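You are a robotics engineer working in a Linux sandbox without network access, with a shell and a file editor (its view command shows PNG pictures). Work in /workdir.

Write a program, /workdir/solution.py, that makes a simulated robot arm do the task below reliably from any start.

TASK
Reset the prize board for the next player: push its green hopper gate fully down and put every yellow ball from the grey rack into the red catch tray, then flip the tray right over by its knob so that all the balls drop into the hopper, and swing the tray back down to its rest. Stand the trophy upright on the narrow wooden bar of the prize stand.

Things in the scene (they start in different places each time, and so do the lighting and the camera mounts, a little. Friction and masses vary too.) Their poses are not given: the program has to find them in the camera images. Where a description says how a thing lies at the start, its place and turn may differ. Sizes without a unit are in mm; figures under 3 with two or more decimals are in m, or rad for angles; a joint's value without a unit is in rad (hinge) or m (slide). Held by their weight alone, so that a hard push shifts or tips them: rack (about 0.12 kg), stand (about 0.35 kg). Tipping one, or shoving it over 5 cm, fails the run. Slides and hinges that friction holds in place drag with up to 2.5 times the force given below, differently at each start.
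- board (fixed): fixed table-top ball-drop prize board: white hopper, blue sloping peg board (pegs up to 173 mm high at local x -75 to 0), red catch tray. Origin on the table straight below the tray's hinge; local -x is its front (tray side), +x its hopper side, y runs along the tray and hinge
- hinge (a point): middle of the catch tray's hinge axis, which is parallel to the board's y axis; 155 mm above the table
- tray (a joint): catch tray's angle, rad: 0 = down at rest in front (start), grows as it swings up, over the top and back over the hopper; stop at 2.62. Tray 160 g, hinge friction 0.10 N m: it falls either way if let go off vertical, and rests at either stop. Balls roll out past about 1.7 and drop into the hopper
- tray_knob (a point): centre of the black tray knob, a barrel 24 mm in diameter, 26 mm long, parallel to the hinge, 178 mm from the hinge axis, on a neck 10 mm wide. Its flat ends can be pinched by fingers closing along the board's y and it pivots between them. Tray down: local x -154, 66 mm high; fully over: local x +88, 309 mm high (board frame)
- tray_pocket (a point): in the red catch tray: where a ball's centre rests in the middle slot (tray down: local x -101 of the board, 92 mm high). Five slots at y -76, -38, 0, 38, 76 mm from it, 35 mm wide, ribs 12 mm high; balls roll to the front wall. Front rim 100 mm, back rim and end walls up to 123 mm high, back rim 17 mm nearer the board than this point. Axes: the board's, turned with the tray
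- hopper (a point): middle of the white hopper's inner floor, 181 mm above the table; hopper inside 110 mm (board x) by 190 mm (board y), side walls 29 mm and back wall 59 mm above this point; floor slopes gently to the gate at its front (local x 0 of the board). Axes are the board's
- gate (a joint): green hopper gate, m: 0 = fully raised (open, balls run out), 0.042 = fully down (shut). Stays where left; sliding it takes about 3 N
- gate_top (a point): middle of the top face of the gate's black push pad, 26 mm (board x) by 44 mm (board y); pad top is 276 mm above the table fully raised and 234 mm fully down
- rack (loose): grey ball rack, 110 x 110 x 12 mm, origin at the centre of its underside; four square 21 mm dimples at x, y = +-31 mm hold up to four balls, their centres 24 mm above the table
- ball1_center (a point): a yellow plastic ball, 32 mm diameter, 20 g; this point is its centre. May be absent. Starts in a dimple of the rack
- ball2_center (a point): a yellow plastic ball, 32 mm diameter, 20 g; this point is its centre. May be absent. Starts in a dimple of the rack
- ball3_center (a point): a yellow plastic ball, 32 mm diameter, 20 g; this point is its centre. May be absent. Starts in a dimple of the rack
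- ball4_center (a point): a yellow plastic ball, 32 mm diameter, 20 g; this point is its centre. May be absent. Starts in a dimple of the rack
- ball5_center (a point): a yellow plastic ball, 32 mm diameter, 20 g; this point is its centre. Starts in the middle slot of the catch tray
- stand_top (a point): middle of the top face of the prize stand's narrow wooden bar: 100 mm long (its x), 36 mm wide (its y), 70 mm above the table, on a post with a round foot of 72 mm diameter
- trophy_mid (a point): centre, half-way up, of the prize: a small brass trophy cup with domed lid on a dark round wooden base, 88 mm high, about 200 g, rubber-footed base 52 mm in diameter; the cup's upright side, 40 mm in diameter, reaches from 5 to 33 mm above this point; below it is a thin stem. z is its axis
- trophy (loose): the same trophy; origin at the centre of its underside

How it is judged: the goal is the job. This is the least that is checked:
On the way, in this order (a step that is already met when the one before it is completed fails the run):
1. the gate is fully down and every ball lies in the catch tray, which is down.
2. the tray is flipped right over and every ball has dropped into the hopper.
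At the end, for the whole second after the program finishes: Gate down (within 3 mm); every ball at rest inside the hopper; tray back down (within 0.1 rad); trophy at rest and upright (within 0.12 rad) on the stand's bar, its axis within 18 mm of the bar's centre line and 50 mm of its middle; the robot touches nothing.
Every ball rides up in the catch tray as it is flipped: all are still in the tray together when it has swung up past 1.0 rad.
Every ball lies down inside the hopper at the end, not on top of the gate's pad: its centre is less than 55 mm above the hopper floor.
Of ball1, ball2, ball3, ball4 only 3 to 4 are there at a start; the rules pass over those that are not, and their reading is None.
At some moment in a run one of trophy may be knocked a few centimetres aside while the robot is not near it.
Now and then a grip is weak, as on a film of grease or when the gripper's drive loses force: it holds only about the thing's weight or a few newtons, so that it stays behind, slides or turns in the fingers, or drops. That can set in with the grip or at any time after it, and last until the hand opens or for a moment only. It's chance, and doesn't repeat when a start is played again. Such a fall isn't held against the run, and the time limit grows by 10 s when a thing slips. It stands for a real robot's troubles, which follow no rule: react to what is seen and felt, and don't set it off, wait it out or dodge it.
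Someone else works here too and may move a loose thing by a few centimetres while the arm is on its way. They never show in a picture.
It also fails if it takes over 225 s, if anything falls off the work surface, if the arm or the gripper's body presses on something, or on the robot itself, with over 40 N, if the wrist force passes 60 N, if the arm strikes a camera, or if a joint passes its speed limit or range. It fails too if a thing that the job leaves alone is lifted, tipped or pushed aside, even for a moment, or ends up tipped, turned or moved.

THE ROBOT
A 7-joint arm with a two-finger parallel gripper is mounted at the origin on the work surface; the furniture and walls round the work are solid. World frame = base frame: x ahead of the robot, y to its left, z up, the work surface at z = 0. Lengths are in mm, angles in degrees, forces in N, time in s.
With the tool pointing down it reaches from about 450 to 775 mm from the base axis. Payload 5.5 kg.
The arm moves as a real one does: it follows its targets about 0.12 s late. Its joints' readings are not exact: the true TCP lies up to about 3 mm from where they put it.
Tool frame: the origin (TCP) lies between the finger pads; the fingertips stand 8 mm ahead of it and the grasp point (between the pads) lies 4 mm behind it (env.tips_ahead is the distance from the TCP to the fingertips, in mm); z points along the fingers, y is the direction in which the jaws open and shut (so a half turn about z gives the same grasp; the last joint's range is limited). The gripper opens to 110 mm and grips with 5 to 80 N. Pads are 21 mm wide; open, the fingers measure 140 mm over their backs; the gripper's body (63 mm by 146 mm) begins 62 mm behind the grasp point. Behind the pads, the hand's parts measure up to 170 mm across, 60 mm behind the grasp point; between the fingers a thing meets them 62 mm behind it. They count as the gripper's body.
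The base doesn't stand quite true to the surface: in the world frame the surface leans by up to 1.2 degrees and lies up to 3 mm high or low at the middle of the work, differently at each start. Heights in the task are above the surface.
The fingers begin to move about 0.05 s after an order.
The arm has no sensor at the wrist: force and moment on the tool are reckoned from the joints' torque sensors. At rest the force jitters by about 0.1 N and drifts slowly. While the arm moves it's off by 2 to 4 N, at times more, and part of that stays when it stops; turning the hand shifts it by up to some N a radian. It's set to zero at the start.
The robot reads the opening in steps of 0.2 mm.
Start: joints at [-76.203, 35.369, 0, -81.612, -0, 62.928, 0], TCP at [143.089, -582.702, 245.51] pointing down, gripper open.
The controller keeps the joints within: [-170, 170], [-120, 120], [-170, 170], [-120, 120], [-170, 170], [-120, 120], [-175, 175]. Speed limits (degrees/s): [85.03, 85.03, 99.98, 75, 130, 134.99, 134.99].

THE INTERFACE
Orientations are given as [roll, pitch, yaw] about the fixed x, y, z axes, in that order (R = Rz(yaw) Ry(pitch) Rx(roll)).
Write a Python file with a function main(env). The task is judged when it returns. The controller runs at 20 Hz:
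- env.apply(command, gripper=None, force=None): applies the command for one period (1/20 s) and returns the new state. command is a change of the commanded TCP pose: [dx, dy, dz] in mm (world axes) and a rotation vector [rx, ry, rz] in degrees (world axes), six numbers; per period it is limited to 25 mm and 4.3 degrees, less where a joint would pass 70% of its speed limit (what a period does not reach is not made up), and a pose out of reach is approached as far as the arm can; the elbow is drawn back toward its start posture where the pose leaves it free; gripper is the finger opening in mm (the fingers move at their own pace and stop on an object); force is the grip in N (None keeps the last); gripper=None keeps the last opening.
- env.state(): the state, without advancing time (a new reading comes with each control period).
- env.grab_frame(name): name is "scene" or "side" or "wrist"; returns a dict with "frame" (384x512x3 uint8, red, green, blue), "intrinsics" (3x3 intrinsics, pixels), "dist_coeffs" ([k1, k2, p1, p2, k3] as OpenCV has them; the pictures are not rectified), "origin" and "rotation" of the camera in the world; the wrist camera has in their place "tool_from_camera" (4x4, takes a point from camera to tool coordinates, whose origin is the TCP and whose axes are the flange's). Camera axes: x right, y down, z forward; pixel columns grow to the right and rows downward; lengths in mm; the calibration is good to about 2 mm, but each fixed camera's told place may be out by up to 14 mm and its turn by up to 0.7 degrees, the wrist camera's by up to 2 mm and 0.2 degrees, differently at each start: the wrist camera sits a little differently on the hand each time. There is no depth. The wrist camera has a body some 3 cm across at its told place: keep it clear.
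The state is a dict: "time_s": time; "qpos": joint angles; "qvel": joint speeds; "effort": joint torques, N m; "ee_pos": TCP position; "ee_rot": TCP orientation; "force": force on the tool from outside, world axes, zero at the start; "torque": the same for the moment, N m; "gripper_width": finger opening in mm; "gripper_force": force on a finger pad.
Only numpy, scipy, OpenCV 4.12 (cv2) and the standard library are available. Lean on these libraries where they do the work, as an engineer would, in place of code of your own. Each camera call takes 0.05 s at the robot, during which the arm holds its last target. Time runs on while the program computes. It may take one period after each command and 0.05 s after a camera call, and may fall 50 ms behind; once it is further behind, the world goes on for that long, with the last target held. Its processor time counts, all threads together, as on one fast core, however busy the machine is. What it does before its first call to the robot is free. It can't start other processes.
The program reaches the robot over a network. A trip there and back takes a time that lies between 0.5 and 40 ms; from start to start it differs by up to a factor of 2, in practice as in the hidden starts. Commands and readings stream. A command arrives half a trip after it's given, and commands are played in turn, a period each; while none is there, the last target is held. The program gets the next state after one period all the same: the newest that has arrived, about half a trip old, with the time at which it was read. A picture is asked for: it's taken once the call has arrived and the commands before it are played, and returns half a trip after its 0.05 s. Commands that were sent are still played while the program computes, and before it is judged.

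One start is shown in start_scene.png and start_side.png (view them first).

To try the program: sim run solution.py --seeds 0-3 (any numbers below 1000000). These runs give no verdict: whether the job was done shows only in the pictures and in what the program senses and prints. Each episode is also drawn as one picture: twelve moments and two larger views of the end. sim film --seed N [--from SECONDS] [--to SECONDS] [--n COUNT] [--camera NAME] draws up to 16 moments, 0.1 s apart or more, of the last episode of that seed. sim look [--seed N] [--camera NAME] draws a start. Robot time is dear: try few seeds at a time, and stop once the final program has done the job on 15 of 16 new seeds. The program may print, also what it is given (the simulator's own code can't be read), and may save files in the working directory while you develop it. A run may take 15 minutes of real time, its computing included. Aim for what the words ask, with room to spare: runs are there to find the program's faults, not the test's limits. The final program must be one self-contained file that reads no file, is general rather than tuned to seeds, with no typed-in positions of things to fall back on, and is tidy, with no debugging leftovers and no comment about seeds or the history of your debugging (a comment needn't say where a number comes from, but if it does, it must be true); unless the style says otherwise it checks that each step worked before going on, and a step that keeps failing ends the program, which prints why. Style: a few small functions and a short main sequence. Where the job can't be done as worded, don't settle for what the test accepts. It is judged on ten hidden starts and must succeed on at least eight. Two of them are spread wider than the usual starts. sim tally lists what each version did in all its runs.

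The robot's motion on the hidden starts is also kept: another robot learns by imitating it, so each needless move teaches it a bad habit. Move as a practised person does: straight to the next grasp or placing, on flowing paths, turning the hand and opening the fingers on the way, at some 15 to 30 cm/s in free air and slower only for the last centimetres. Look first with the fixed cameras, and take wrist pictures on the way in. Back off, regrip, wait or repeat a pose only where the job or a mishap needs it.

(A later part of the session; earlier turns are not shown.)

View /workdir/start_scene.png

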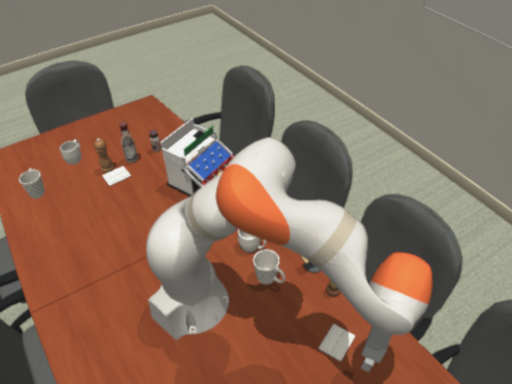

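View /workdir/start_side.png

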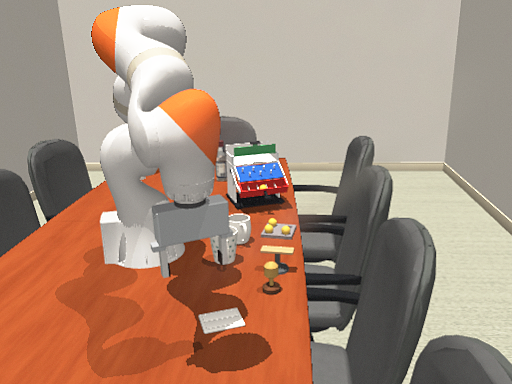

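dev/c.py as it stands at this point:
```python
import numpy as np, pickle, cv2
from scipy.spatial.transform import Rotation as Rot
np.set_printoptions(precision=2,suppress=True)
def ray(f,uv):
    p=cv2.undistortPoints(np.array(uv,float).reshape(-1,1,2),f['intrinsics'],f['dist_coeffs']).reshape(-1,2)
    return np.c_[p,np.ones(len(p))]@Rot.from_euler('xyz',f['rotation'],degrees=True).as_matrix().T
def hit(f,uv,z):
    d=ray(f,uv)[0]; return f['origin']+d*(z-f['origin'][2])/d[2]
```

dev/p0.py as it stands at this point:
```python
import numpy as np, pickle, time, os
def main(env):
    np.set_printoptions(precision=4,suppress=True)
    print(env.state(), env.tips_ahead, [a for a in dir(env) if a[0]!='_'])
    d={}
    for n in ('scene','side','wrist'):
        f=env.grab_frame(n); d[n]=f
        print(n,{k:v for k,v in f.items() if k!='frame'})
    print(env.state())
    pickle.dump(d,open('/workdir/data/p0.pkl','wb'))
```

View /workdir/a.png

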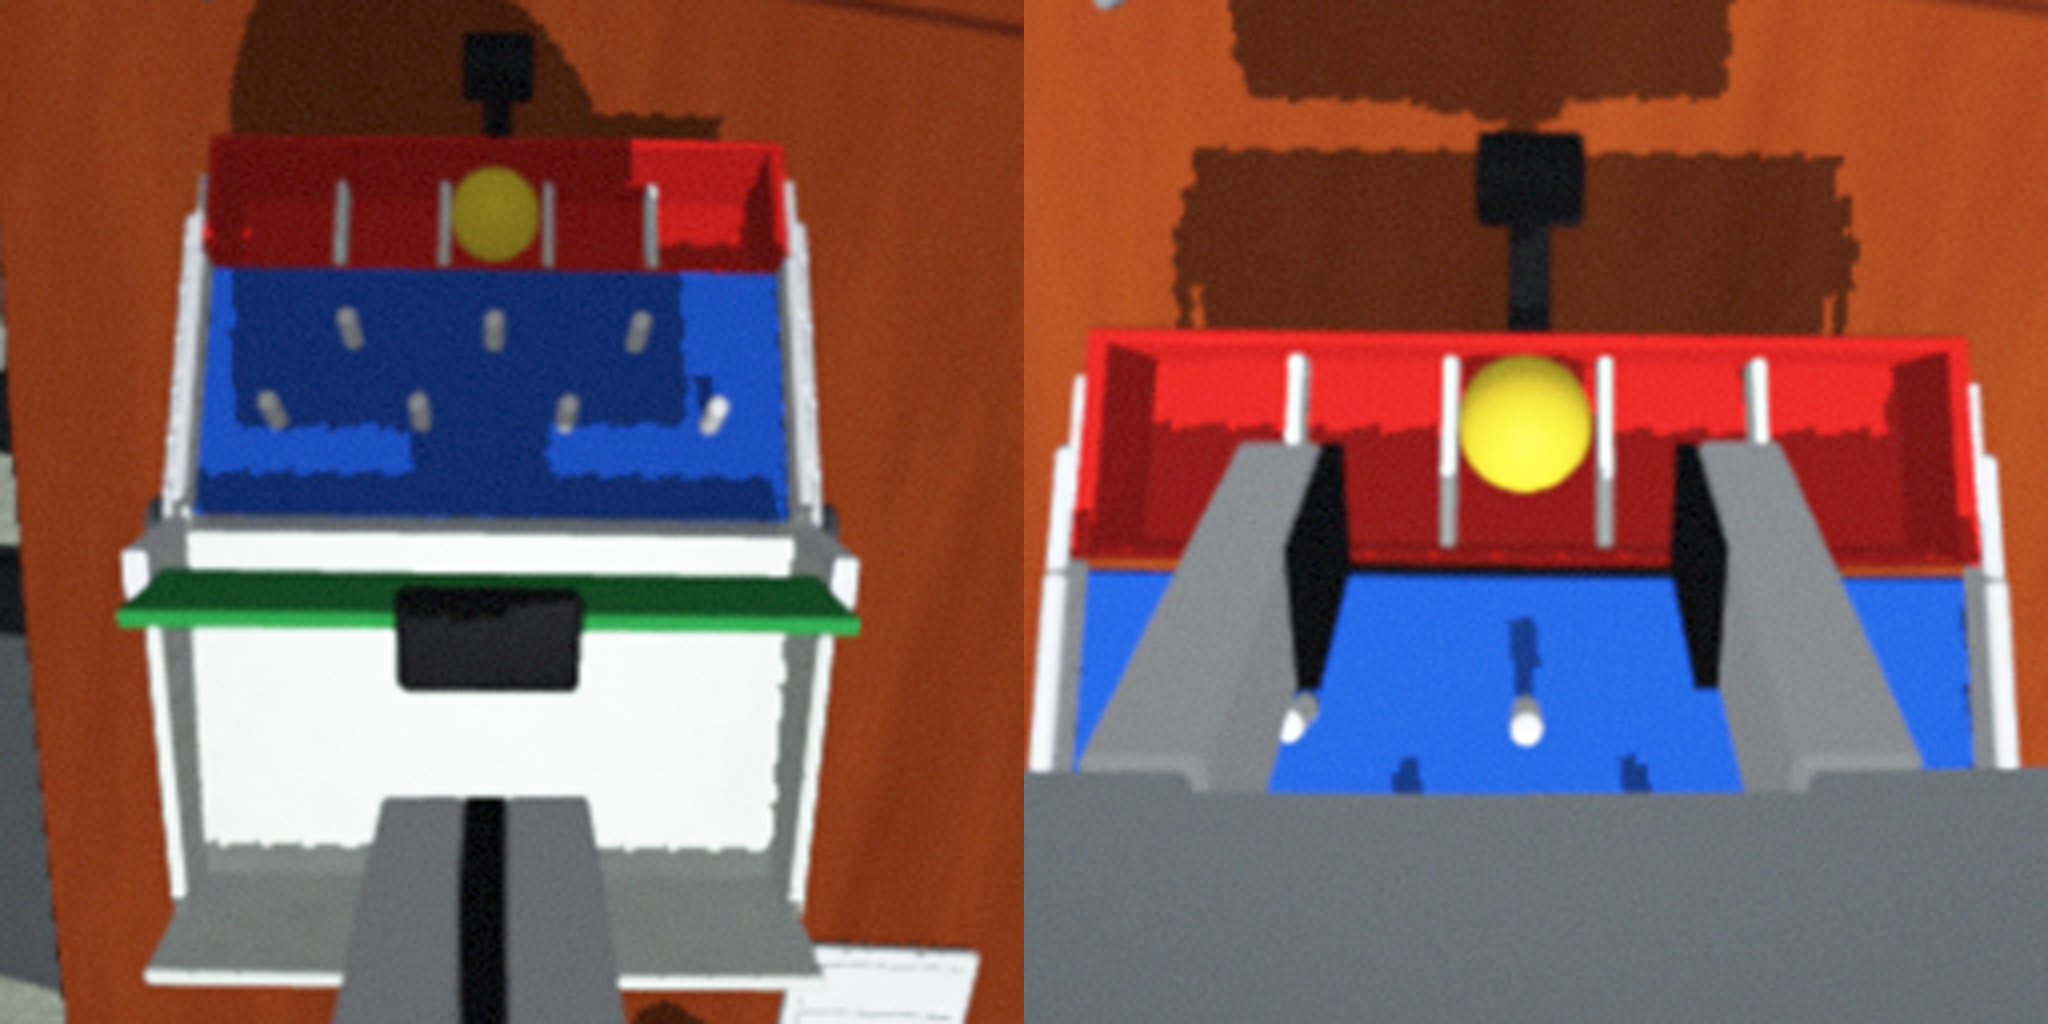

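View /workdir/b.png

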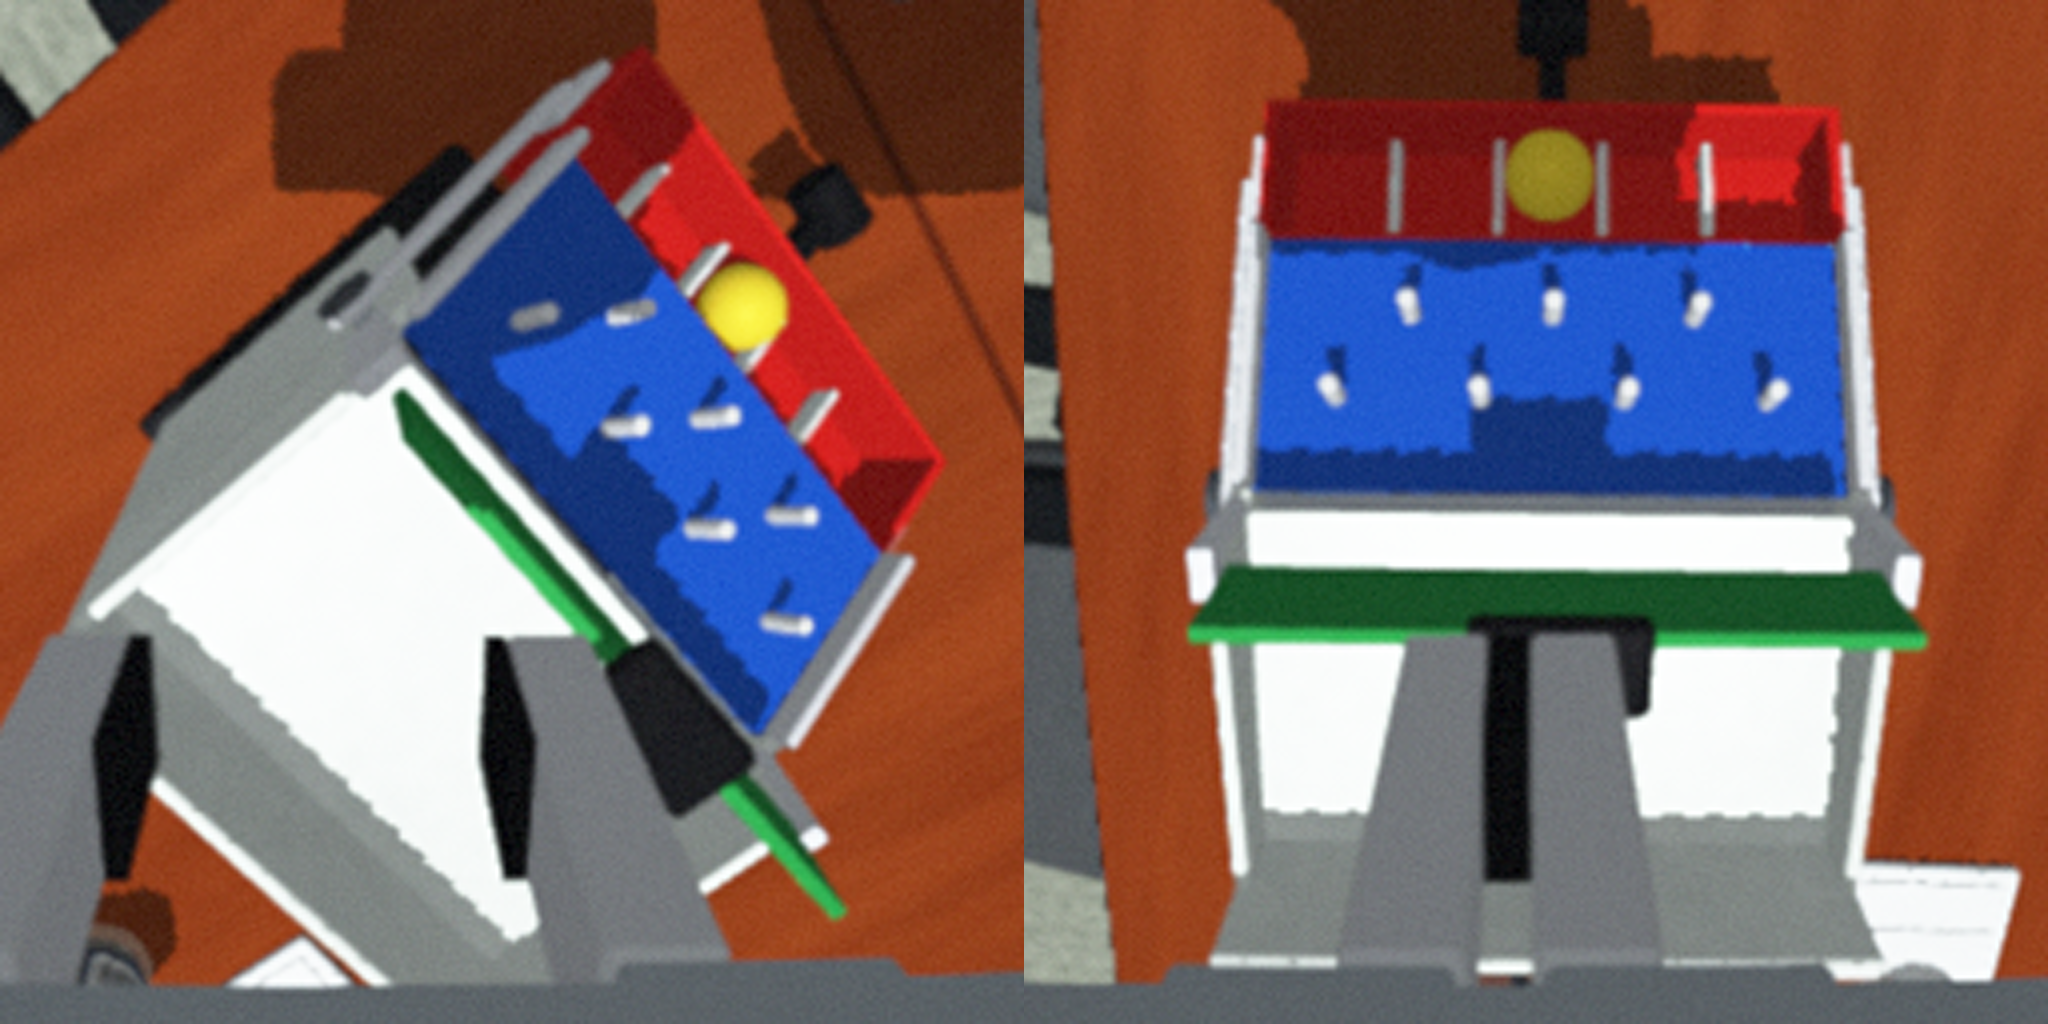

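```bash
cd /workdir; cat >> dev/c.py <<'E'
from scipy.optimize import least_squares
def wpose(f,s=None):
    s=s or f['after']; R=Rot.from_euler('xyz',s['ee_rot'],degrees=True).as_matrix(); T=f['tool_from_camera']
    return s['ee_pos']+R@T[:3,3], R@T[:3,:3]
def proj(f,X,pose=None):
    o,R=pose or wpose(f); c=(np.atleast_2d(X)-o)@R
    return cv2.projectPoints(c,np.zeros(3),np.zeros(3),f['intrinsics'],f['dist_coeffs'])[0].reshape(-1,2)
def tri(obs):
    r=least_squares(lambda X:np.concatenate([proj(f,X)[0]-uv for f,uv in obs]),[380,350,100]); return r.x,r.fun
E
cat > dev/t1.py <<'E'
from c import *
fr,log=pickle.load(open('../data/p1.pkl','rb'))
def A(i,x,y):
    o={21:(128,40),32:(128-256,128),29:(170,80),19:(128-256,80)}[i]
    return fr[i],np.array([o[0]+(x+.5)/4-.5,o[1]+(y+.5)/4-.5])
pts={'ball':[A(21,495,213),A(32,1526,424),A(29,743,307)],'knob':[A(21,498,66),A(32,1531,179),A(29,831,207)],
'trayFL':[A(21,213,136),A(32,1089,329),A(29,646,47)],'trayFR':[A(21,784,145),A(32,1968,340),A(29,945,463)],
'gateL':[A(21,118,620),A(29,468,510)],'gateR':[A(21,860,628),A(29,843,916)],'pad':[A(21,488,643),A(29,683,733)],
'blueBL':[A(21,195,514),A(29,406,333)],'blueBR':[A(21,788,520),A(29,757,735)],
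'p0':[A(21,349,328),A(29,631,312)],'p1':[A(21,494,330),A(29,715,417)],'p2':[A(21,639,331),A(29,792,516)],
'p3':[A(21,272,410),A(29,535,317)],'p4':[A(21,420,411),A(29,626,426)],'p5':[A(21,567,413),A(29,710,529)],'p6':[A(21,713,414),A(29,786,624)],
'rib0':[A(21,343,181),A(32,1298,354),A(29,667,166)],'rib3':[A(21,652,184),A(32,1758,359),A(29,835,392)]}
X={}
for k,o in pts.items():
    X[k],r=tri(o);print(k,X[k],r)
def blobs(f):
    im=f['frame'].astype(np.float32);r,g,b=im.transpose(2,0,1)
    blue=(b>1.6*g)&(b>2*r)&(b>50)
    n,l,st,c=cv2.connectedComponentsWithStats((~blue).astype(np.uint8),connectivity=4)
    return c[(st[:,4]>8)&(st[:,4]<300)]
pk=['p%d'%i for i in range(7)]
for k in pk:
    o=[]
    for i in (16,21,28,29,30,31):
        c=blobs(fr[i]);d=np.linalg.norm(c-proj(fr[i],X[k]),axis=1)
        if len(d) and d.min()<4:o.append((fr[i],c[d.argmin()]))
    X[k],r=tri(o);print(k,X[k],r)
ey=X['trayFL']-X['trayFR'];ey/=np.linalg.norm(ey);print(ey); ey=X['p3']-X['p6'];ey/=np.linalg.norm(ey);print(ey*100)
ey=-ey
def res(p):
    R=Rot.from_rotvec(p[3:]).as_matrix();L={k:(v-p[:3])@R for k,v in X.items()}
    return np.r_[L['knob']-[-154,0,66],L['ball']-[-101,0,92],(L['pad']-[0,0,276])[1:],(L['trayFL']-L['trayFR'])[[0,2]],(L['p3']-L['p6'])[[0,2]],(L['p0']-L['p2'])[[0,2]],L['p1'][1]]
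s=least_squares(res,[380,400,0,0,0,1.4]);p=s.x;print(p,s.fun);R=Rot.from_rotvec(p[3:]);print(R.as_euler('xyz',degrees=True))
for k,v in X.items():print(k,(v-p[:3])@R.as_matrix())
# timing
ts=np.array([s['time_s'] for _,s in log]);ps=np.array([s['ee_pos'] for _,s in log])
for i in (14,15,17,18,19,20,24,25,26):
    f=fr[i];c=blobs(f)
    if not len(c):continue
    def e(dt):
        t=f['after']['time_s']+dt;s=dict(f['after'],ee_pos=np.array([np.interp(t,ts,ps[:,j]) for j in range(3)]))
        d=np.linalg.norm(proj(f,[X[k] for k in pk],wpose(f,s))[:,None]-c,axis=2).min(1);return np.minimum(d,4).mean()
    dts=np.arange(-.12,.06,.002);E=[e(d) for d in dts];print(i,len(c),round(dts[np.argmin(E)],3),min(E),e(0),f['after']['ee_pos']-f['before']['ee_pos'])
for c,s in log[130:185]:print(round(s['time_s'],3),c,s['ee_pos'],s['force'])
E
cd dev; python3 t1.py
```

```text
ball [366.49 296.87  99.35] [-0.09 -0.23  0.18  0.11 -0.19 -0.11]
knob [357.89 244.94  71.96] [ 0.12 -0.39  0.29  0.34 -0.33 -0.51]
trayFL [459.9  256.99 105.88] [-0.32 -0.79  0.79  0.66 -0.41 -0.78]
trayFR [262.95 287.97 103.14] [-0.08 -0.34  0.17  0.1  -0.35 -0.02]
gateL [458.71 376.1  288.24] [ 0.86  3.28  1.64 -2.63]
gateR [290.33 407.89 260.58] [-0.15 -0.68 -0.39  0.65]
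pad [380.16 391.07 279.77] [-0.38 -1.6  -0.86  1.41]
blueBL [470.94 373.4  182.95] [-0.04 -0.14 -0.07  0.12]
blueBR [287.29 401.97 178.26] [-0.1  -0.39 -0.22  0.36]
p0 [416.77 326.27 158.06] [-0.02 -0.06 -0.03  0.05]
p1 [371.42 333.19 157.93] [-0.06 -0.19 -0.11  0.17]
p2 [325.83 340.1  157.37] [-0.   -0.01 -0.    0.  ]
p3 [442.79 346.34 173.02] [-0.05 -0.17 -0.09  0.15]
p4 [397.4  353.18 172.11] [-0.07 -0.25 -0.14  0.22]
p5 [352.22 360.17 172.48] [-0.05 -0.19 -0.11  0.17]
p6 [307.   367.17 171.62] [ 0.02  0.07  0.04 -0.06]
rib0 [420.45 277.43  85.41] [-0.16 -0.26  0.34  0.23 -0.18 -0.32]
rib3 [307.99 294.63  84.99] [-0.19  0.01  0.38  0.13 -0.14 -0.44]
p0 [416.85 326.62 154.74] [ 0.91 -0.56  0.24  0.14 -0.9  -1.25 -0.68 -0.31 -1.5   0.56  1.1  -0.1 ]
p1 [371.06 333.52 154.98] [ 0.75 -0.37  0.4  -0.02 -0.78 -1.27 -1.1  -0.17 -1.18  0.37  0.97  0.  ]
p2 [325.51 340.43 155.54] [ 0.69 -0.36  0.32 -0.02 -0.36 -0.95 -0.74 -0.26 -1.16  0.27  0.52  0.08]
p3 [443.02 346.31 171.13] [ 1.17 -0.45  0.12 -0.11 -0.96 -0.65 -0.4  -0.15 -1.21  0.12  0.98 -0.02]
p4 [397.62 352.88 172.38] [ 0.76 -0.28 -0.23 -0.53  0.13 -0.08 -1.19 -0.23  0.54  0.17]
p5 [352.21 359.78 171.65] [ 0.64 -0.17 -0.11 -0.24  0.17 -0.23 -0.97 -0.24  0.41  0.13]
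p6 [306.29 367.32 170.54] [ 0.65 -0.33  0.3  -0.22 -0.31 -0.42 -0.15 -0.04 -1.02  0.29]
[ 0.99 -0.16  0.01]
[ 98.84 -15.18   0.43]
[382.27 395.46   4.25  -0.02   0.01   1.42] [ 0.42  0.38 -0.83 -0.42 -0.3   1.42 -0.53 -0.6  -0.21  1.34  0.36 -0.38
  0.49 -1.44  0.45]
[-0.4   0.95 81.11]
ball [-101.42   -0.3    93.42]
knob [-153.58    0.38   65.17]
trayFL [-126.48  -98.79   98.85]
trayFR [-126.27  100.59   97.51]
gateL [-12.03 -80.5  283.27]
gateR [ -6.18  90.95 256.91]
pad [ -9.24  -0.53 275.4 ]
blueBL [-11.06 -92.26 177.89]
blueBR [-11.13  93.62 174.51]
p0 [-65.16 -45.85 149.11]
p1 [-65.43   0.45 149.67]
p2 [-65.64  46.51 150.55]
p3 [-41.94 -68.78 165.72]
p4 [-42.49 -22.92 167.29]
p5 [-42.68  23.01 166.87]
p6 [-42.3   69.56 166.1 ]
rib0 [-112.05  -56.51   78.91]
rib3 [-112.42   57.26   79.29]
14 7 -0.058 1.2556064666158522 4.0 [-2.86  6.27  6.26]
15 7 -0.052 0.9370973083687149 1.897170342806891 [-0.8   1.72  1.71]
17 4 -0.06 2.2017631928019035 4.0 [-0.89  7.39  2.31]
18 7 -0.058 0.6355434334090809 4.0 [-1.55 12.38  3.86]
19 7 -0.058 0.3817451038237735 4.0 [-1.42 10.99  3.4 ]
20 7 -0.056 0.2939148281838856 2.313336564661783 [-0.46  3.24  0.98]
24 7 -0.062 0.32312236437571956 4.0 [0.9  6.   0.02]
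25 7 -0.058 0.41440645054422803 4.0 [ 1.5  10.03 -0.05]
26 7 -0.06 0.5920379920045233 4.0 [ 1.3   8.9  -0.08]
6.667 [460. 100. 200.] [459.91  98.28 200.35] [ 1.51  0.92 -0.56]
6.717 [460. 100. 200.] [459.95  99.3  200.14] [ 1.5   0.79 -0.97]
6.767 [460. 100. 200.] [459.96  99.74 200.05] [ 1.29  0.22 -1.11]
6.817 [460. 100. 200.] [459.98  99.91 200.02] [ 1.07  0.27 -1.15]
6.867 [460. 100. 200.] [459.99  99.97 200.  ] [ 0.91  0.38 -1.21]
6.917 [460. 100. 200.] [460.    99.99 200.  ] [ 0.94  0.26 -1.01]
6.967 [460. 100. 200.] [460. 100. 200.] [ 0.78  0.22 -1.02]
7.017 [460. 100. 200.] [459.99 100.01 200.  ] [ 0.91  0.33 -1.05]
7.083 [460. 100. 200.] [460. 100. 200.] [ 1.16  0.26 -1.18]
7.142 [460. 100. 200.] [460.   100.01 200.  ] [ 1.03  0.27 -0.9 ]
7.2 [460. 100. 200.] [459.99 100.   200.  ] [ 0.98  0.47 -1.01]
7.25 [459.8  100.42 200.42] [459.99 100.01 200.  ] [ 0.96  0.13 -1.33]
7.3 [459.24 101.66 201.66] [459.91 100.13 200.12] [ 1.36 -0.54 -1.52]
7.35 [458.32 103.64 203.64] [459.68 100.62 200.63] [ 1.52 -0.9  -1.59]
7.4 [457.08 106.32 206.32] [459.15 101.71 201.73] [ 2.01 -1.62 -1.73]
7.45 [455.56 109.63 209.63] [458.32 103.49 203.51] [ 2.82 -2.65 -2.85]
7.5 [453.76 113.52 213.52] [457.2  105.93 205.96] [ 3.19 -0.86 -1.13]
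7.567 [453.76 113.52 213.52] [455.38 110.04 209.98] [1.69 1.23 0.51]
7.617 [451.72 117.93 217.93] [454.51 112.14 212.07] [ 3.14 -0.14 -1.49]
7.667 [449.48 122.8  222.8 ] [453.45 114.19 214.19] [ 3.34 -1.11 -2.83]
7.717 [447.04 128.08 228.08] [451.86 117.52 217.55] [ 3.07 -1.34 -2.77]
7.767 [444.44 133.7  233.7 ] [449.88 121.86 221.88] [ 3.2  -0.76 -2.08]
7.817 [441.72 139.62 239.62] [447.62 126.88 226.86] [ 2.34 -2.64 -1.14]
7.867 [438.88 145.76 245.76] [445.15 132.32 232.3 ] [ 2.71 -0.91 -0.88]
7.933 [438.88 145.76 245.76] [441.8  139.78 239.71] [1.49 1.81 0.26]
7.983 [435.96 152.08 252.08] [440.23 143.41 243.28] [ 1.78 -1.01 -0.36]
8.033 [433.   158.51 258.51] [438.58 146.57 246.55] [ 3.08 -2.3  -2.36]
8.083 [430. 165. 265.] [436.33 151.28 251.3 ] [ 2.85 -0.96 -2.06]
8.133 [427.   171.49 271.49] [433.71 157.06 257.04] [ 2.04 -1.47 -1.56]
8.183 [424.04 177.92 277.92] [430.9  163.29 263.24] [ 2.17 -1.57 -0.94]
8.233 [421.12 184.24 284.24] [428.   169.68 269.61] [ 1.16 -2.04 -0.18]
8.3 [421.12 184.24 284.24] [424.29 177.87 277.77] [0.58 1.8  2.04]
8.35 [418.28 190.38 290.38] [422.56 181.75 281.59] [ 1.93 -1.45 -0.15]
8.4 [415.56 196.3  296.3 ] [420.89 184.95 284.9 ] [ 1.5  -1.86 -2.4 ]
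8.45 [412.96 201.92 301.92] [418.72 189.49 289.48] [ 2.61 -0.92 -1.07]
8.5 [410.52 207.2  307.2 ] [416.32 194.8  294.77] [ 2.96 -0.02 -1.26]
8.55 [408.28 212.07 312.07] [413.84 200.25 300.19] [ 1.44  0.33 -0.68]
8.6 [406.24 216.48 316.48] [411.43 205.52 305.44] [ 2.39 -1.87 -1.4 ]
8.667 [406.24 216.48 316.48] [408.58 211.79 311.7 ] [0.15 1.33 0.68]
8.717 [404.44 220.37 320.37] [407.29 214.65 314.52] [ 2.24 -0.66 -0.45]
8.767 [402.92 223.68 323.68] [406.15 216.82 316.78] [ 2.89 -1.86 -2.29]
8.817 [401.68 226.36 326.36] [404.8  219.64 319.62] [ 1.47 -0.1  -1.41]
8.867 [400.76 228.34 328.34] [403.44 222.62 322.6 ] [ 1.88 -0.23 -0.53]
8.917 [400.2  229.58 329.58] [402.26 225.24 325.24] [ 1.74 -0.84 -0.05]
8.967 [400. 230. 330.] [401.29 227.36 327.33] [ 0.94 -1.48 -0.04]
9.033 [400. 230. 330.] [400.49 229.08 329.04] [ 0.85 -1.86 -0.33]
9.083 [400. 230. 330.] [400.21 229.65 329.6 ] [ 0.33 -1.98 -0.71]
9.133 [400. 230. 330.] [400.09 229.88 329.85] [ 0.74 -1.86 -1.  ]
9.183 [400. 230. 330.] [400.03 229.96 329.93] [ 0.91 -1.95 -0.83]
9.233 [400. 230. 330.] [400.01 229.98 329.97] [ 0.9  -2.04 -0.89]
9.283 [400. 230. 330.] [400.01 229.99 329.99] [ 1.03 -1.98 -0.69]
9.333 [400. 230. 330.] [400.   230.   329.99] [ 1.04 -1.9  -0.71]
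9.383 [400. 230. 330.] [399.99 230.01 329.99] [ 1.24 -1.8  -0.88]
9.433 [400. 230. 330.] [400.   230.01 330.  ] [ 1.16 -2.13 -0.8 ]
9.5 [400. 230. 330.] [400. 230. 330.] [ 0.98 -2.04 -0.91]
```

```bash
cd /workdir; cat > dev/p0.py <<'E'
import numpy as np, pickle, time, os, glob
def main(env):
    d={n:env.grab_frame(n) for n in ('side','scene','wrist')}
    k=int(abs(d['side']['origin'][0]*1000))
    print(k,env.state()['time_s'],d['side']['origin'].round(),d['side']['rotation'].round(1),d['wrist']['tool_from_camera'][:3,3].round(1),d['wrist']['intrinsics'][0,0])
    pickle.dump(d,open('/workdir/data/s_%d.pkl'%k,'wb'))
E
sim run dev/p0.py --seeds 1-12 | grep -v -e peaks -e printed; python3 -c "
from dev.c import *
import glob
im=[]
for n in sorted(glob.glob('data/s_*')):
    f=pickle.load(open(n,'rb'))['side'];im.append(cv2.putText(cv2.resize(f['frame'][130:330,170:340,::-1],None,fx=3,fy=3,interpolation=cv2.INTER_CUBIC),n[7:-4],(5,20),0,.7,(255,255,0),2))
cv2.imwrite('a.png',np.vstack([np.hstack(im[i:i+4]) for i in range(0,12,4)]))
"
```

View /workdir/a.png

```text
seed 1: ran (1.49 s)
    129555 0.1833 [  130. -1467.   684.] [-109.2    1.7  -11. ] [ -83.9   -4.2 -128.6] 269.53345118149025
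seed 2: ran (1.47 s)
    123229 0.175 [  123. -1477.   651.] [-106.1    0.7  -10.9] [ -83.9   -4.2 -128.6] 269.53345118149025
seed 3: ran (1.47 s)
    86736 0.175 [   87. -1470.   655.] [-107.9   -2.8  -11.1] [ -83.9   -4.2 -128.6] 269.53345118149025
seed 4: ran (1.48 s)
    114978 0.1833 [  115. -1467.   690.] [-108.    -0.3  -10.9] [ -83.9   -4.2 -128.6] 269.53345118149025
seed 5: ran (1.47 s)
    125064 0.175 [  125. -1490.   641.] [-106.2    1.3   -9.9] [ -83.9   -4.2 -128.6] 269.53345118149025
seed 6: ran (1.49 s)
    109808 0.1833 [  110. -1472.   686.] [-107.9    0.2  -11.1] [ -83.9   -4.2 -128.6] 269.53345118149025
seed 7: ran (1.48 s)
    94305 0.1833 [   94. -1497.   626.] [-105.7   -1.5  -10.2] [ -83.9   -4.2 -128.6] 269.53345118149025
seed 8: ran (1.47 s)
    131467 0.175 [  131. -1467.   680.] [-108.9    1.5  -11.6] [ -83.9   -4.2 -128.6] 269.53345118149025
seed 9: ran (1.48 s)
    126690 0.1833 [  127. -1484.   672.] [-107.5    0.   -10.1] [ -83.9   -4.2 -128.6] 269.53345118149025
seed 10: ran (1.47 s)
    123336 0.175 [  123. -1450.   653.] [-106.5   -0.4   -9.9] [ -83.9   -4.2 -128.6] 269.53345118149025
seed 11: ran (1.49 s)
    103369 0.1833 [  103. -1471.   672.] [-106.8   -1.5  -10.1] [ -83.9   -4.2 -128.6] 269.53345118149025
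seed 12: ran (1.49 s)
    111569 0.1833 [  112. -1472.   692.] [-107.9   -0.9  -10.2] [ -83.9   -4.2 -128.6] 269.53345118149025
12 run
```

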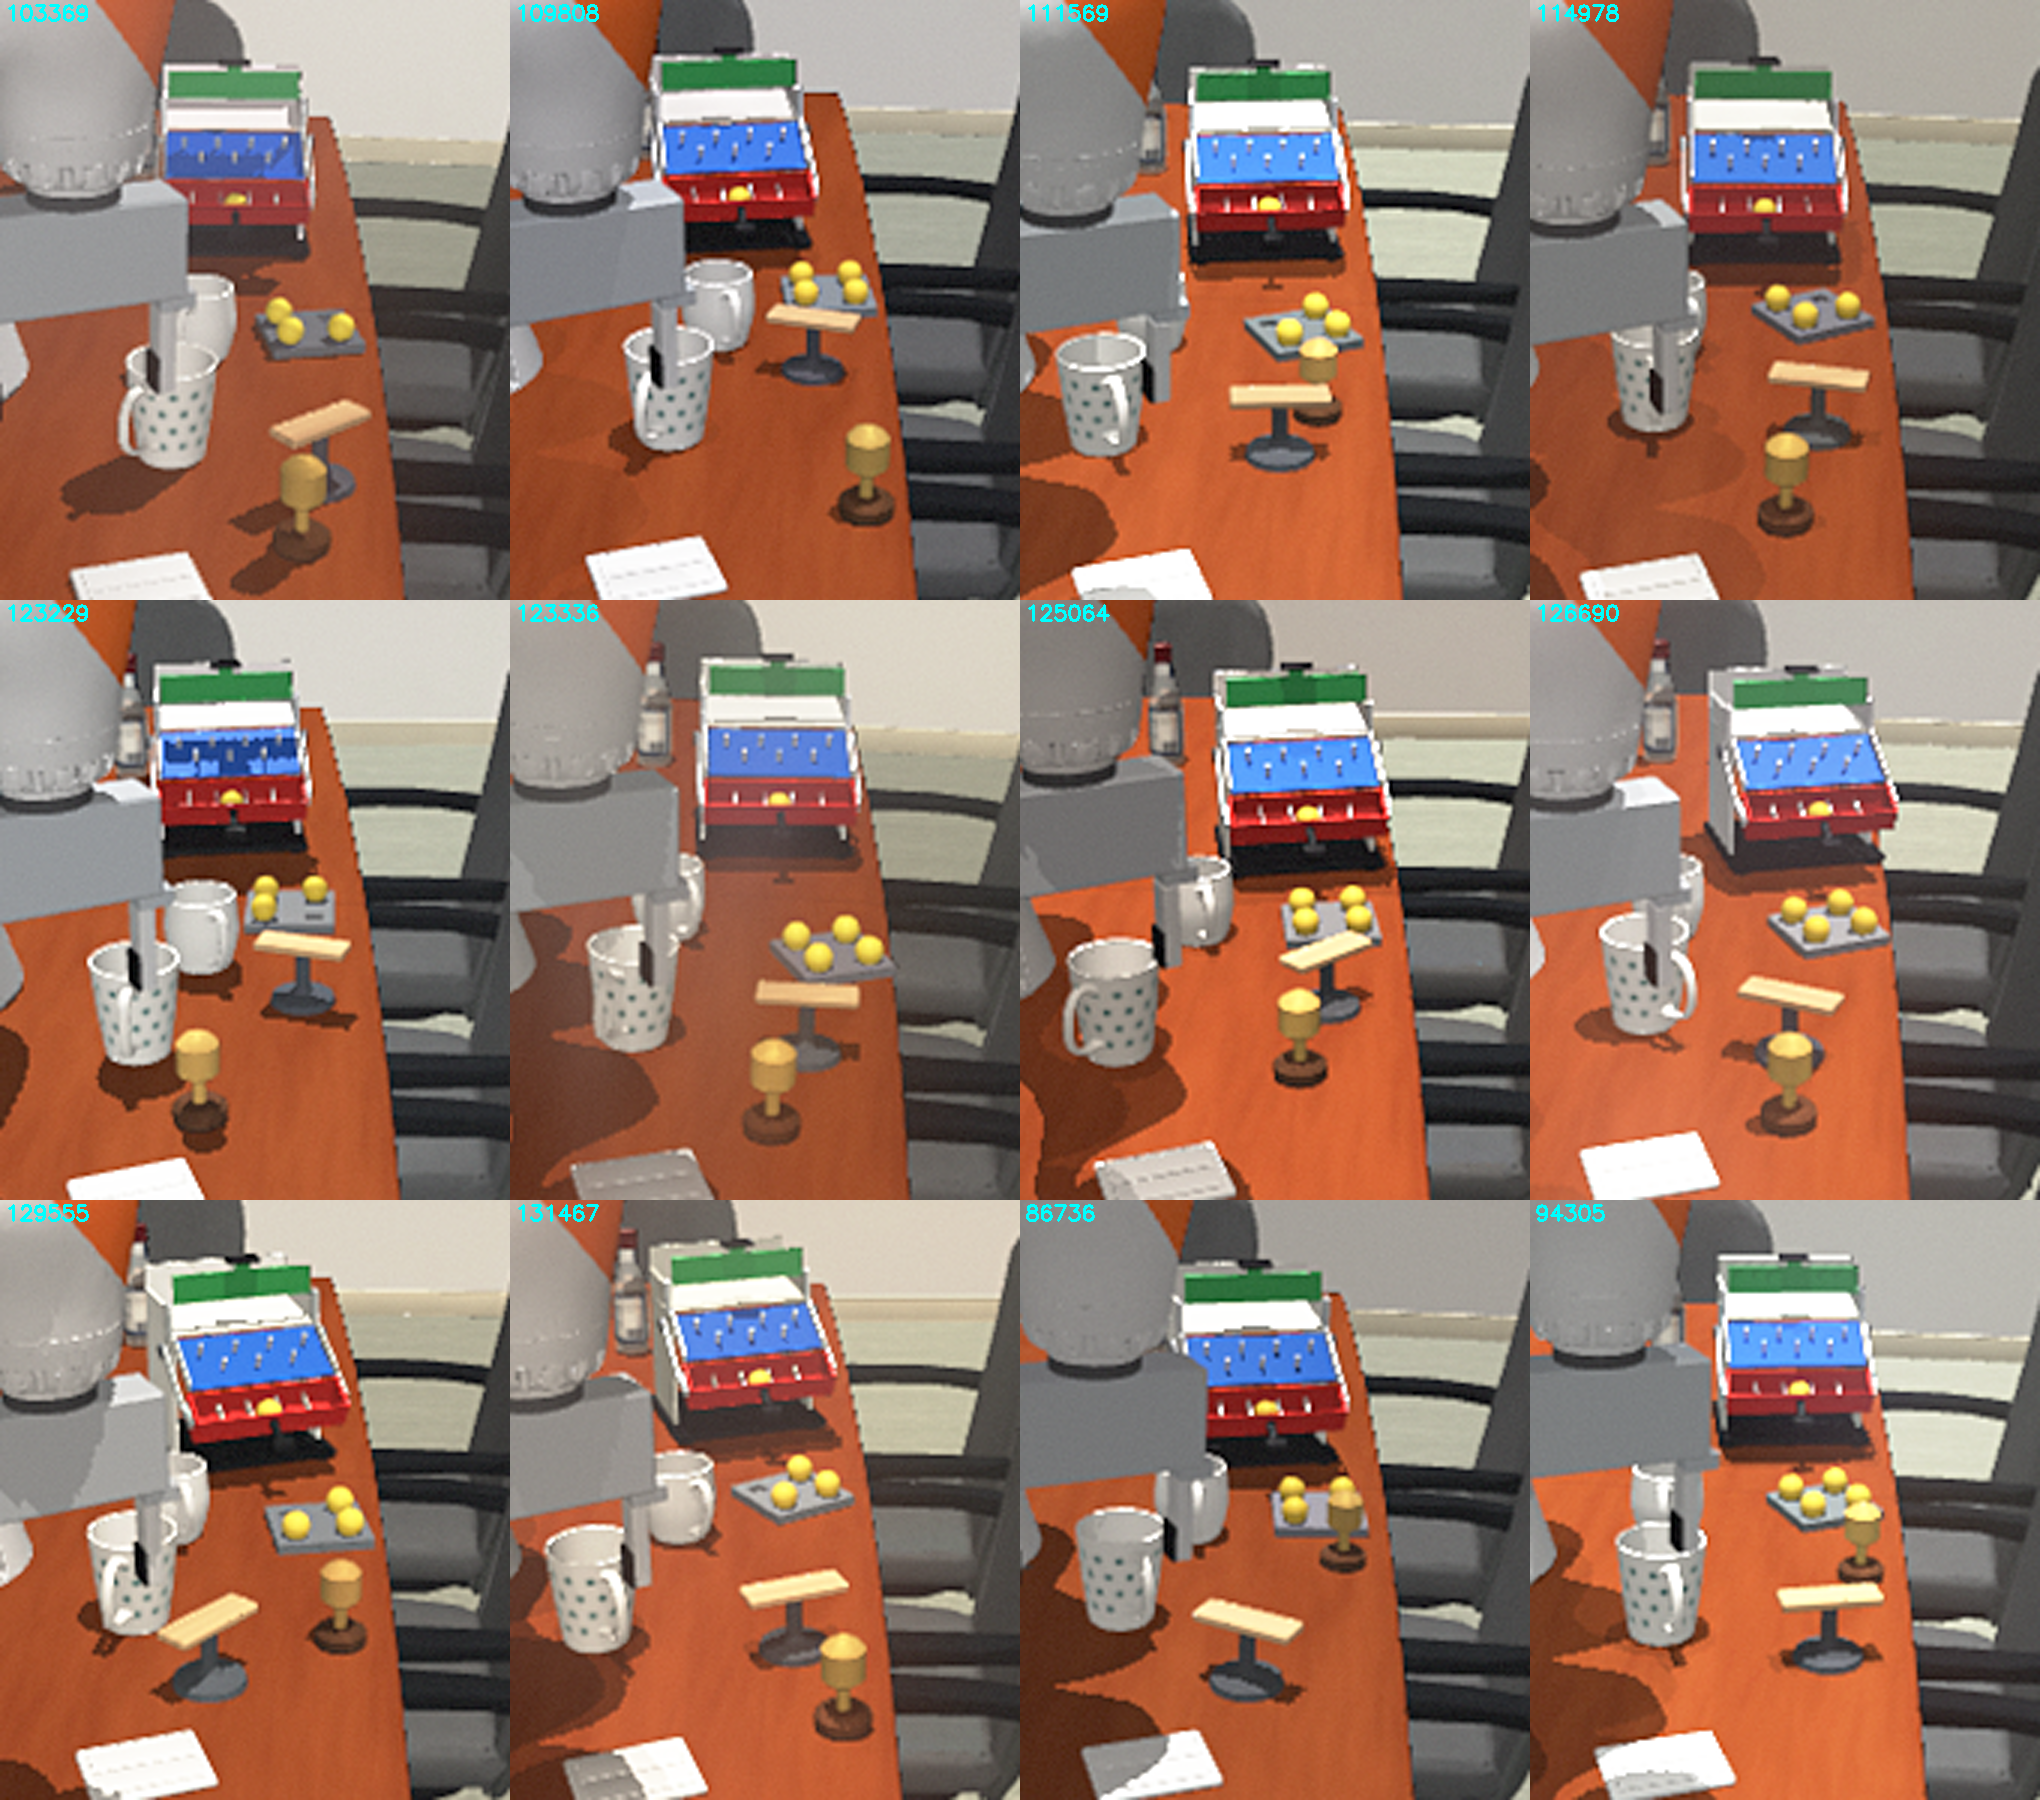

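```bash
cd /workdir/dev; cat > t2.py <<'E'
from c import *
import glob
fr,log=pickle.load(open('../data/p1.pkl','rb'))
# clicks on the mosaic: ball5, rack centre, stand top, trophy base, mug2 base front, mug1 base front
C=[[(235,200),(310,335),(320,422),(301,540),(205,365),(175,465)],[(740,195),(828,295),(813,317),(866,505),(720,350),(672,450)],[(1270,205),(1303,333),(1280,393),(1317,408),(1150,348),(1103,455)],[(1765,206),(1812,312),(1819,373),(1786,515),(1675,355),(1655,430)],
[(232,798),(290,908),(301,943),(200,1112),(200,973),(138,1063)],[(779,799),(833,953),(807,991),(772,1122),(668,940),(634,1050)],[(1308,814),(1330,920),(1326,950),(1300,1068),(1195,947),(1118,1065)],[(1819,810),(1829,926),(1791,991),(1789,1115),(1668,940),(1648,1033)],
[(269,1408),(320,1525),(208,1619),(340,1635),(172,1545),(138,1635)],[(760,1377),(792,1495),(794,1585),(843,1720),(682,1543),(596,1650)],[(1266,1408),(1319,1512),(1247,1618),(1343,1557),(1195,1545),(1122,1630)],[(1799,1388),(1824,1503),(1830,1593),(1861,1570),(1665,1545),(1660,1643)]]
for i,n in enumerate(sorted(glob.glob('../data/s_*'))):
    f=pickle.load(open(n,'rb'))['side'];out=''
    for (x,y),z in zip(C[i],(100,12,70,10,0,0)):
        p=hit(f,[170+(x-i%4*510)/3,130+(y-i//4*600)/3],z);out+='(%4d %4d r%d) '%(p[0],p[1],np.hypot(*p[:2]))
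    print(n[10:-4].ljust(7),out)
print('mug2',tri([(fr[8],(404,100)),(fr[7],(346,299))]))
print('mug2',tri([(fr[8],(449,100)),(fr[7],(372,299))]))
def rim(f,uv,z):
    o,R=wpose(f);d=R@np.r_[cv2.undistortPoints(np.array([[uv]],float),f['intrinsics'],f['dist_coeffs'])[0,0],1];return o+d*(z-o[2])/d[2]
for z in (90,100,110,120):print(z,rim(fr[7],(457,128),z),hit(fr[9],(215,246),z),rim(fr[8],(404,100),z),hit(fr[9],(235,221),z))
im=[fr[i]['frame'] for i in (5,6,7,8,16,21)]
def hs(a):
    h=cv2.cvtColor(a,cv2.COLOR_RGB2HSV);return np.hstack([a[...,::-1],cv2.applyColorMap(np.clip(h[...,0].astype(int)*7,0,255).astype(np.uint8),cv2.COLORMAP_TURBO),cv2.applyColorMap(h[...,1],cv2.COLORMAP_TURBO)])
cv2.imwrite('../a.png',np.vstack([hs(fr[i]['frame']) for i in (6,7,21)]))
for i,u,v in [(6,252,220),(6,200,282),(6,300,250),(6,300,120),(6,252,185),(7,300,140),(7,360,45),(7,340,50),(21,252,93),(21,230,85),(21,300,85),(21,252,56),(21,252,200),(21,190,190),(8,230,182),(8,260,195)]:
    p=fr[i]['frame'][v-1:v+2,u-1:u+2].mean((0,1)).astype(np.uint8);print(i,u,v,p,cv2.cvtColor(p[None,None],cv2.COLOR_RGB2HSV)[0,0])
E
python3 t2.py
```

View /workdir/a.png

```text
103369  ( 405  315 r513) ( 455   47 r458) ( 389 -294 r488) ( 350 -402 r533) ( 321    2 r321) ( 258 -231 r347) 
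109808  ( 410  268 r491) ( 495  112 r507) ( 430  -82 r438) ( 413 -380 r561) ( 339    3 r339) ( 253 -223 r338) 
111569  ( 418  245 r484) ( 421   26 r422) ( 344 -241 r420) ( 399 -163 r431) ( 239   35 r241) ( 169 -213 r272) 
114978  ( 415  233 r476) ( 447   79 r454) ( 393 -207 r444) ( 328 -370 r495) ( 270   11 r270) ( 228 -167 r283) 
123229  ( 429  341 r548) ( 466  136 r486) ( 425 -114 r440) ( 279 -343 r442) ( 329  -11 r329) ( 235 -216 r320) 
123336  ( 448  311 r546) ( 454   -7 r454) ( 379 -224 r441) ( 320 -362 r483) ( 274   88 r288) ( 211 -186 r281) 
125064  ( 447  200 r490) ( 443   49 r446) ( 392 -173 r429) ( 338 -309 r458) ( 276   31 r278) ( 168 -246 r298) 
126690  ( 463  180 r497) ( 441   10 r442) ( 345 -269 r438) ( 320 -396 r509) ( 251   30 r253) ( 209 -198 r288) 
129555  ( 427   94 r437) ( 452  -62 r456) ( 280 -353 r451) ( 414 -307 r515) ( 284  -47 r288) ( 224 -241 r330) 
131467  ( 451  226 r504) ( 450   37 r451) ( 378 -302 r484) ( 388 -447 r592) ( 305  -36 r308) ( 189 -254 r317) 
86736   ( 410  114 r425) ( 455   -6 r455) ( 303 -368 r477) ( 455 -126 r472) ( 301  -59 r307) ( 203 -249 r321) 
94305   ( 451  322 r554) ( 445  105 r457) ( 368 -287 r467) ( 444 -101 r456) ( 238   20 r238) ( 209 -232 r313) 
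mug2 (array([315.42,  26.86,  78.27]), array([-1.16, -0.21,  1.77,  0.53]))
mug2 (array([275.19,  29.04,  78.81]), array([-2.74, -0.68,  4.1 ,  1.58]))
90 [ 226.52 -208.06   90.  ] [ 217.98 -187.18   90.  ] [320.62  26.63  90.  ] [309.91  11.56  90.  ]
100 [ 234.12 -208.96  100.  ] [ 215.84 -210.7   100.  ] [325.98  26.22 100.  ] [306.11 -15.58 100.  ]
110 [ 241.72 -209.85  110.  ] [ 213.71 -234.22  110.  ] [331.34  25.8  110.  ] [302.3  -42.71 110.  ]
120 [ 249.32 -210.75  120.  ] [ 211.57 -257.73  120.  ] [336.7   25.39 120.  ] [298.49 -69.85 120.  ]
6 252 220 [253 245 141] [ 28 113 253]
6 200 282 [253 241 196] [ 24  57 253]
6 300 250 [191  87  40] [  9 202 191]
6 300 120 [97 42 20] [  9 202  97]
6 252 185 [64 42 29] [ 11 139  64]
7 300 140 [160 125  92] [ 15 108 160]
7 360 45 [149 123  59] [ 21 154 149]
7 340 50 [145 118  56] [ 21 157 145]
21 252 93 [137 121  30] [ 26 199 137]
21 230 85 [97 16 16] [  0 213  97]
21 300 85 [173  25  24] [  0 220 173]
21 252 56 [14 14 17] [120  45  17]
21 252 200 [36 37 40] [113  26  40]
21 190 190 [21 74 35] [ 68 183  74]
8 230 182 [254 251  92] [ 29 163 254]
8 260 195 [175 188 197] [102  28 197]
```

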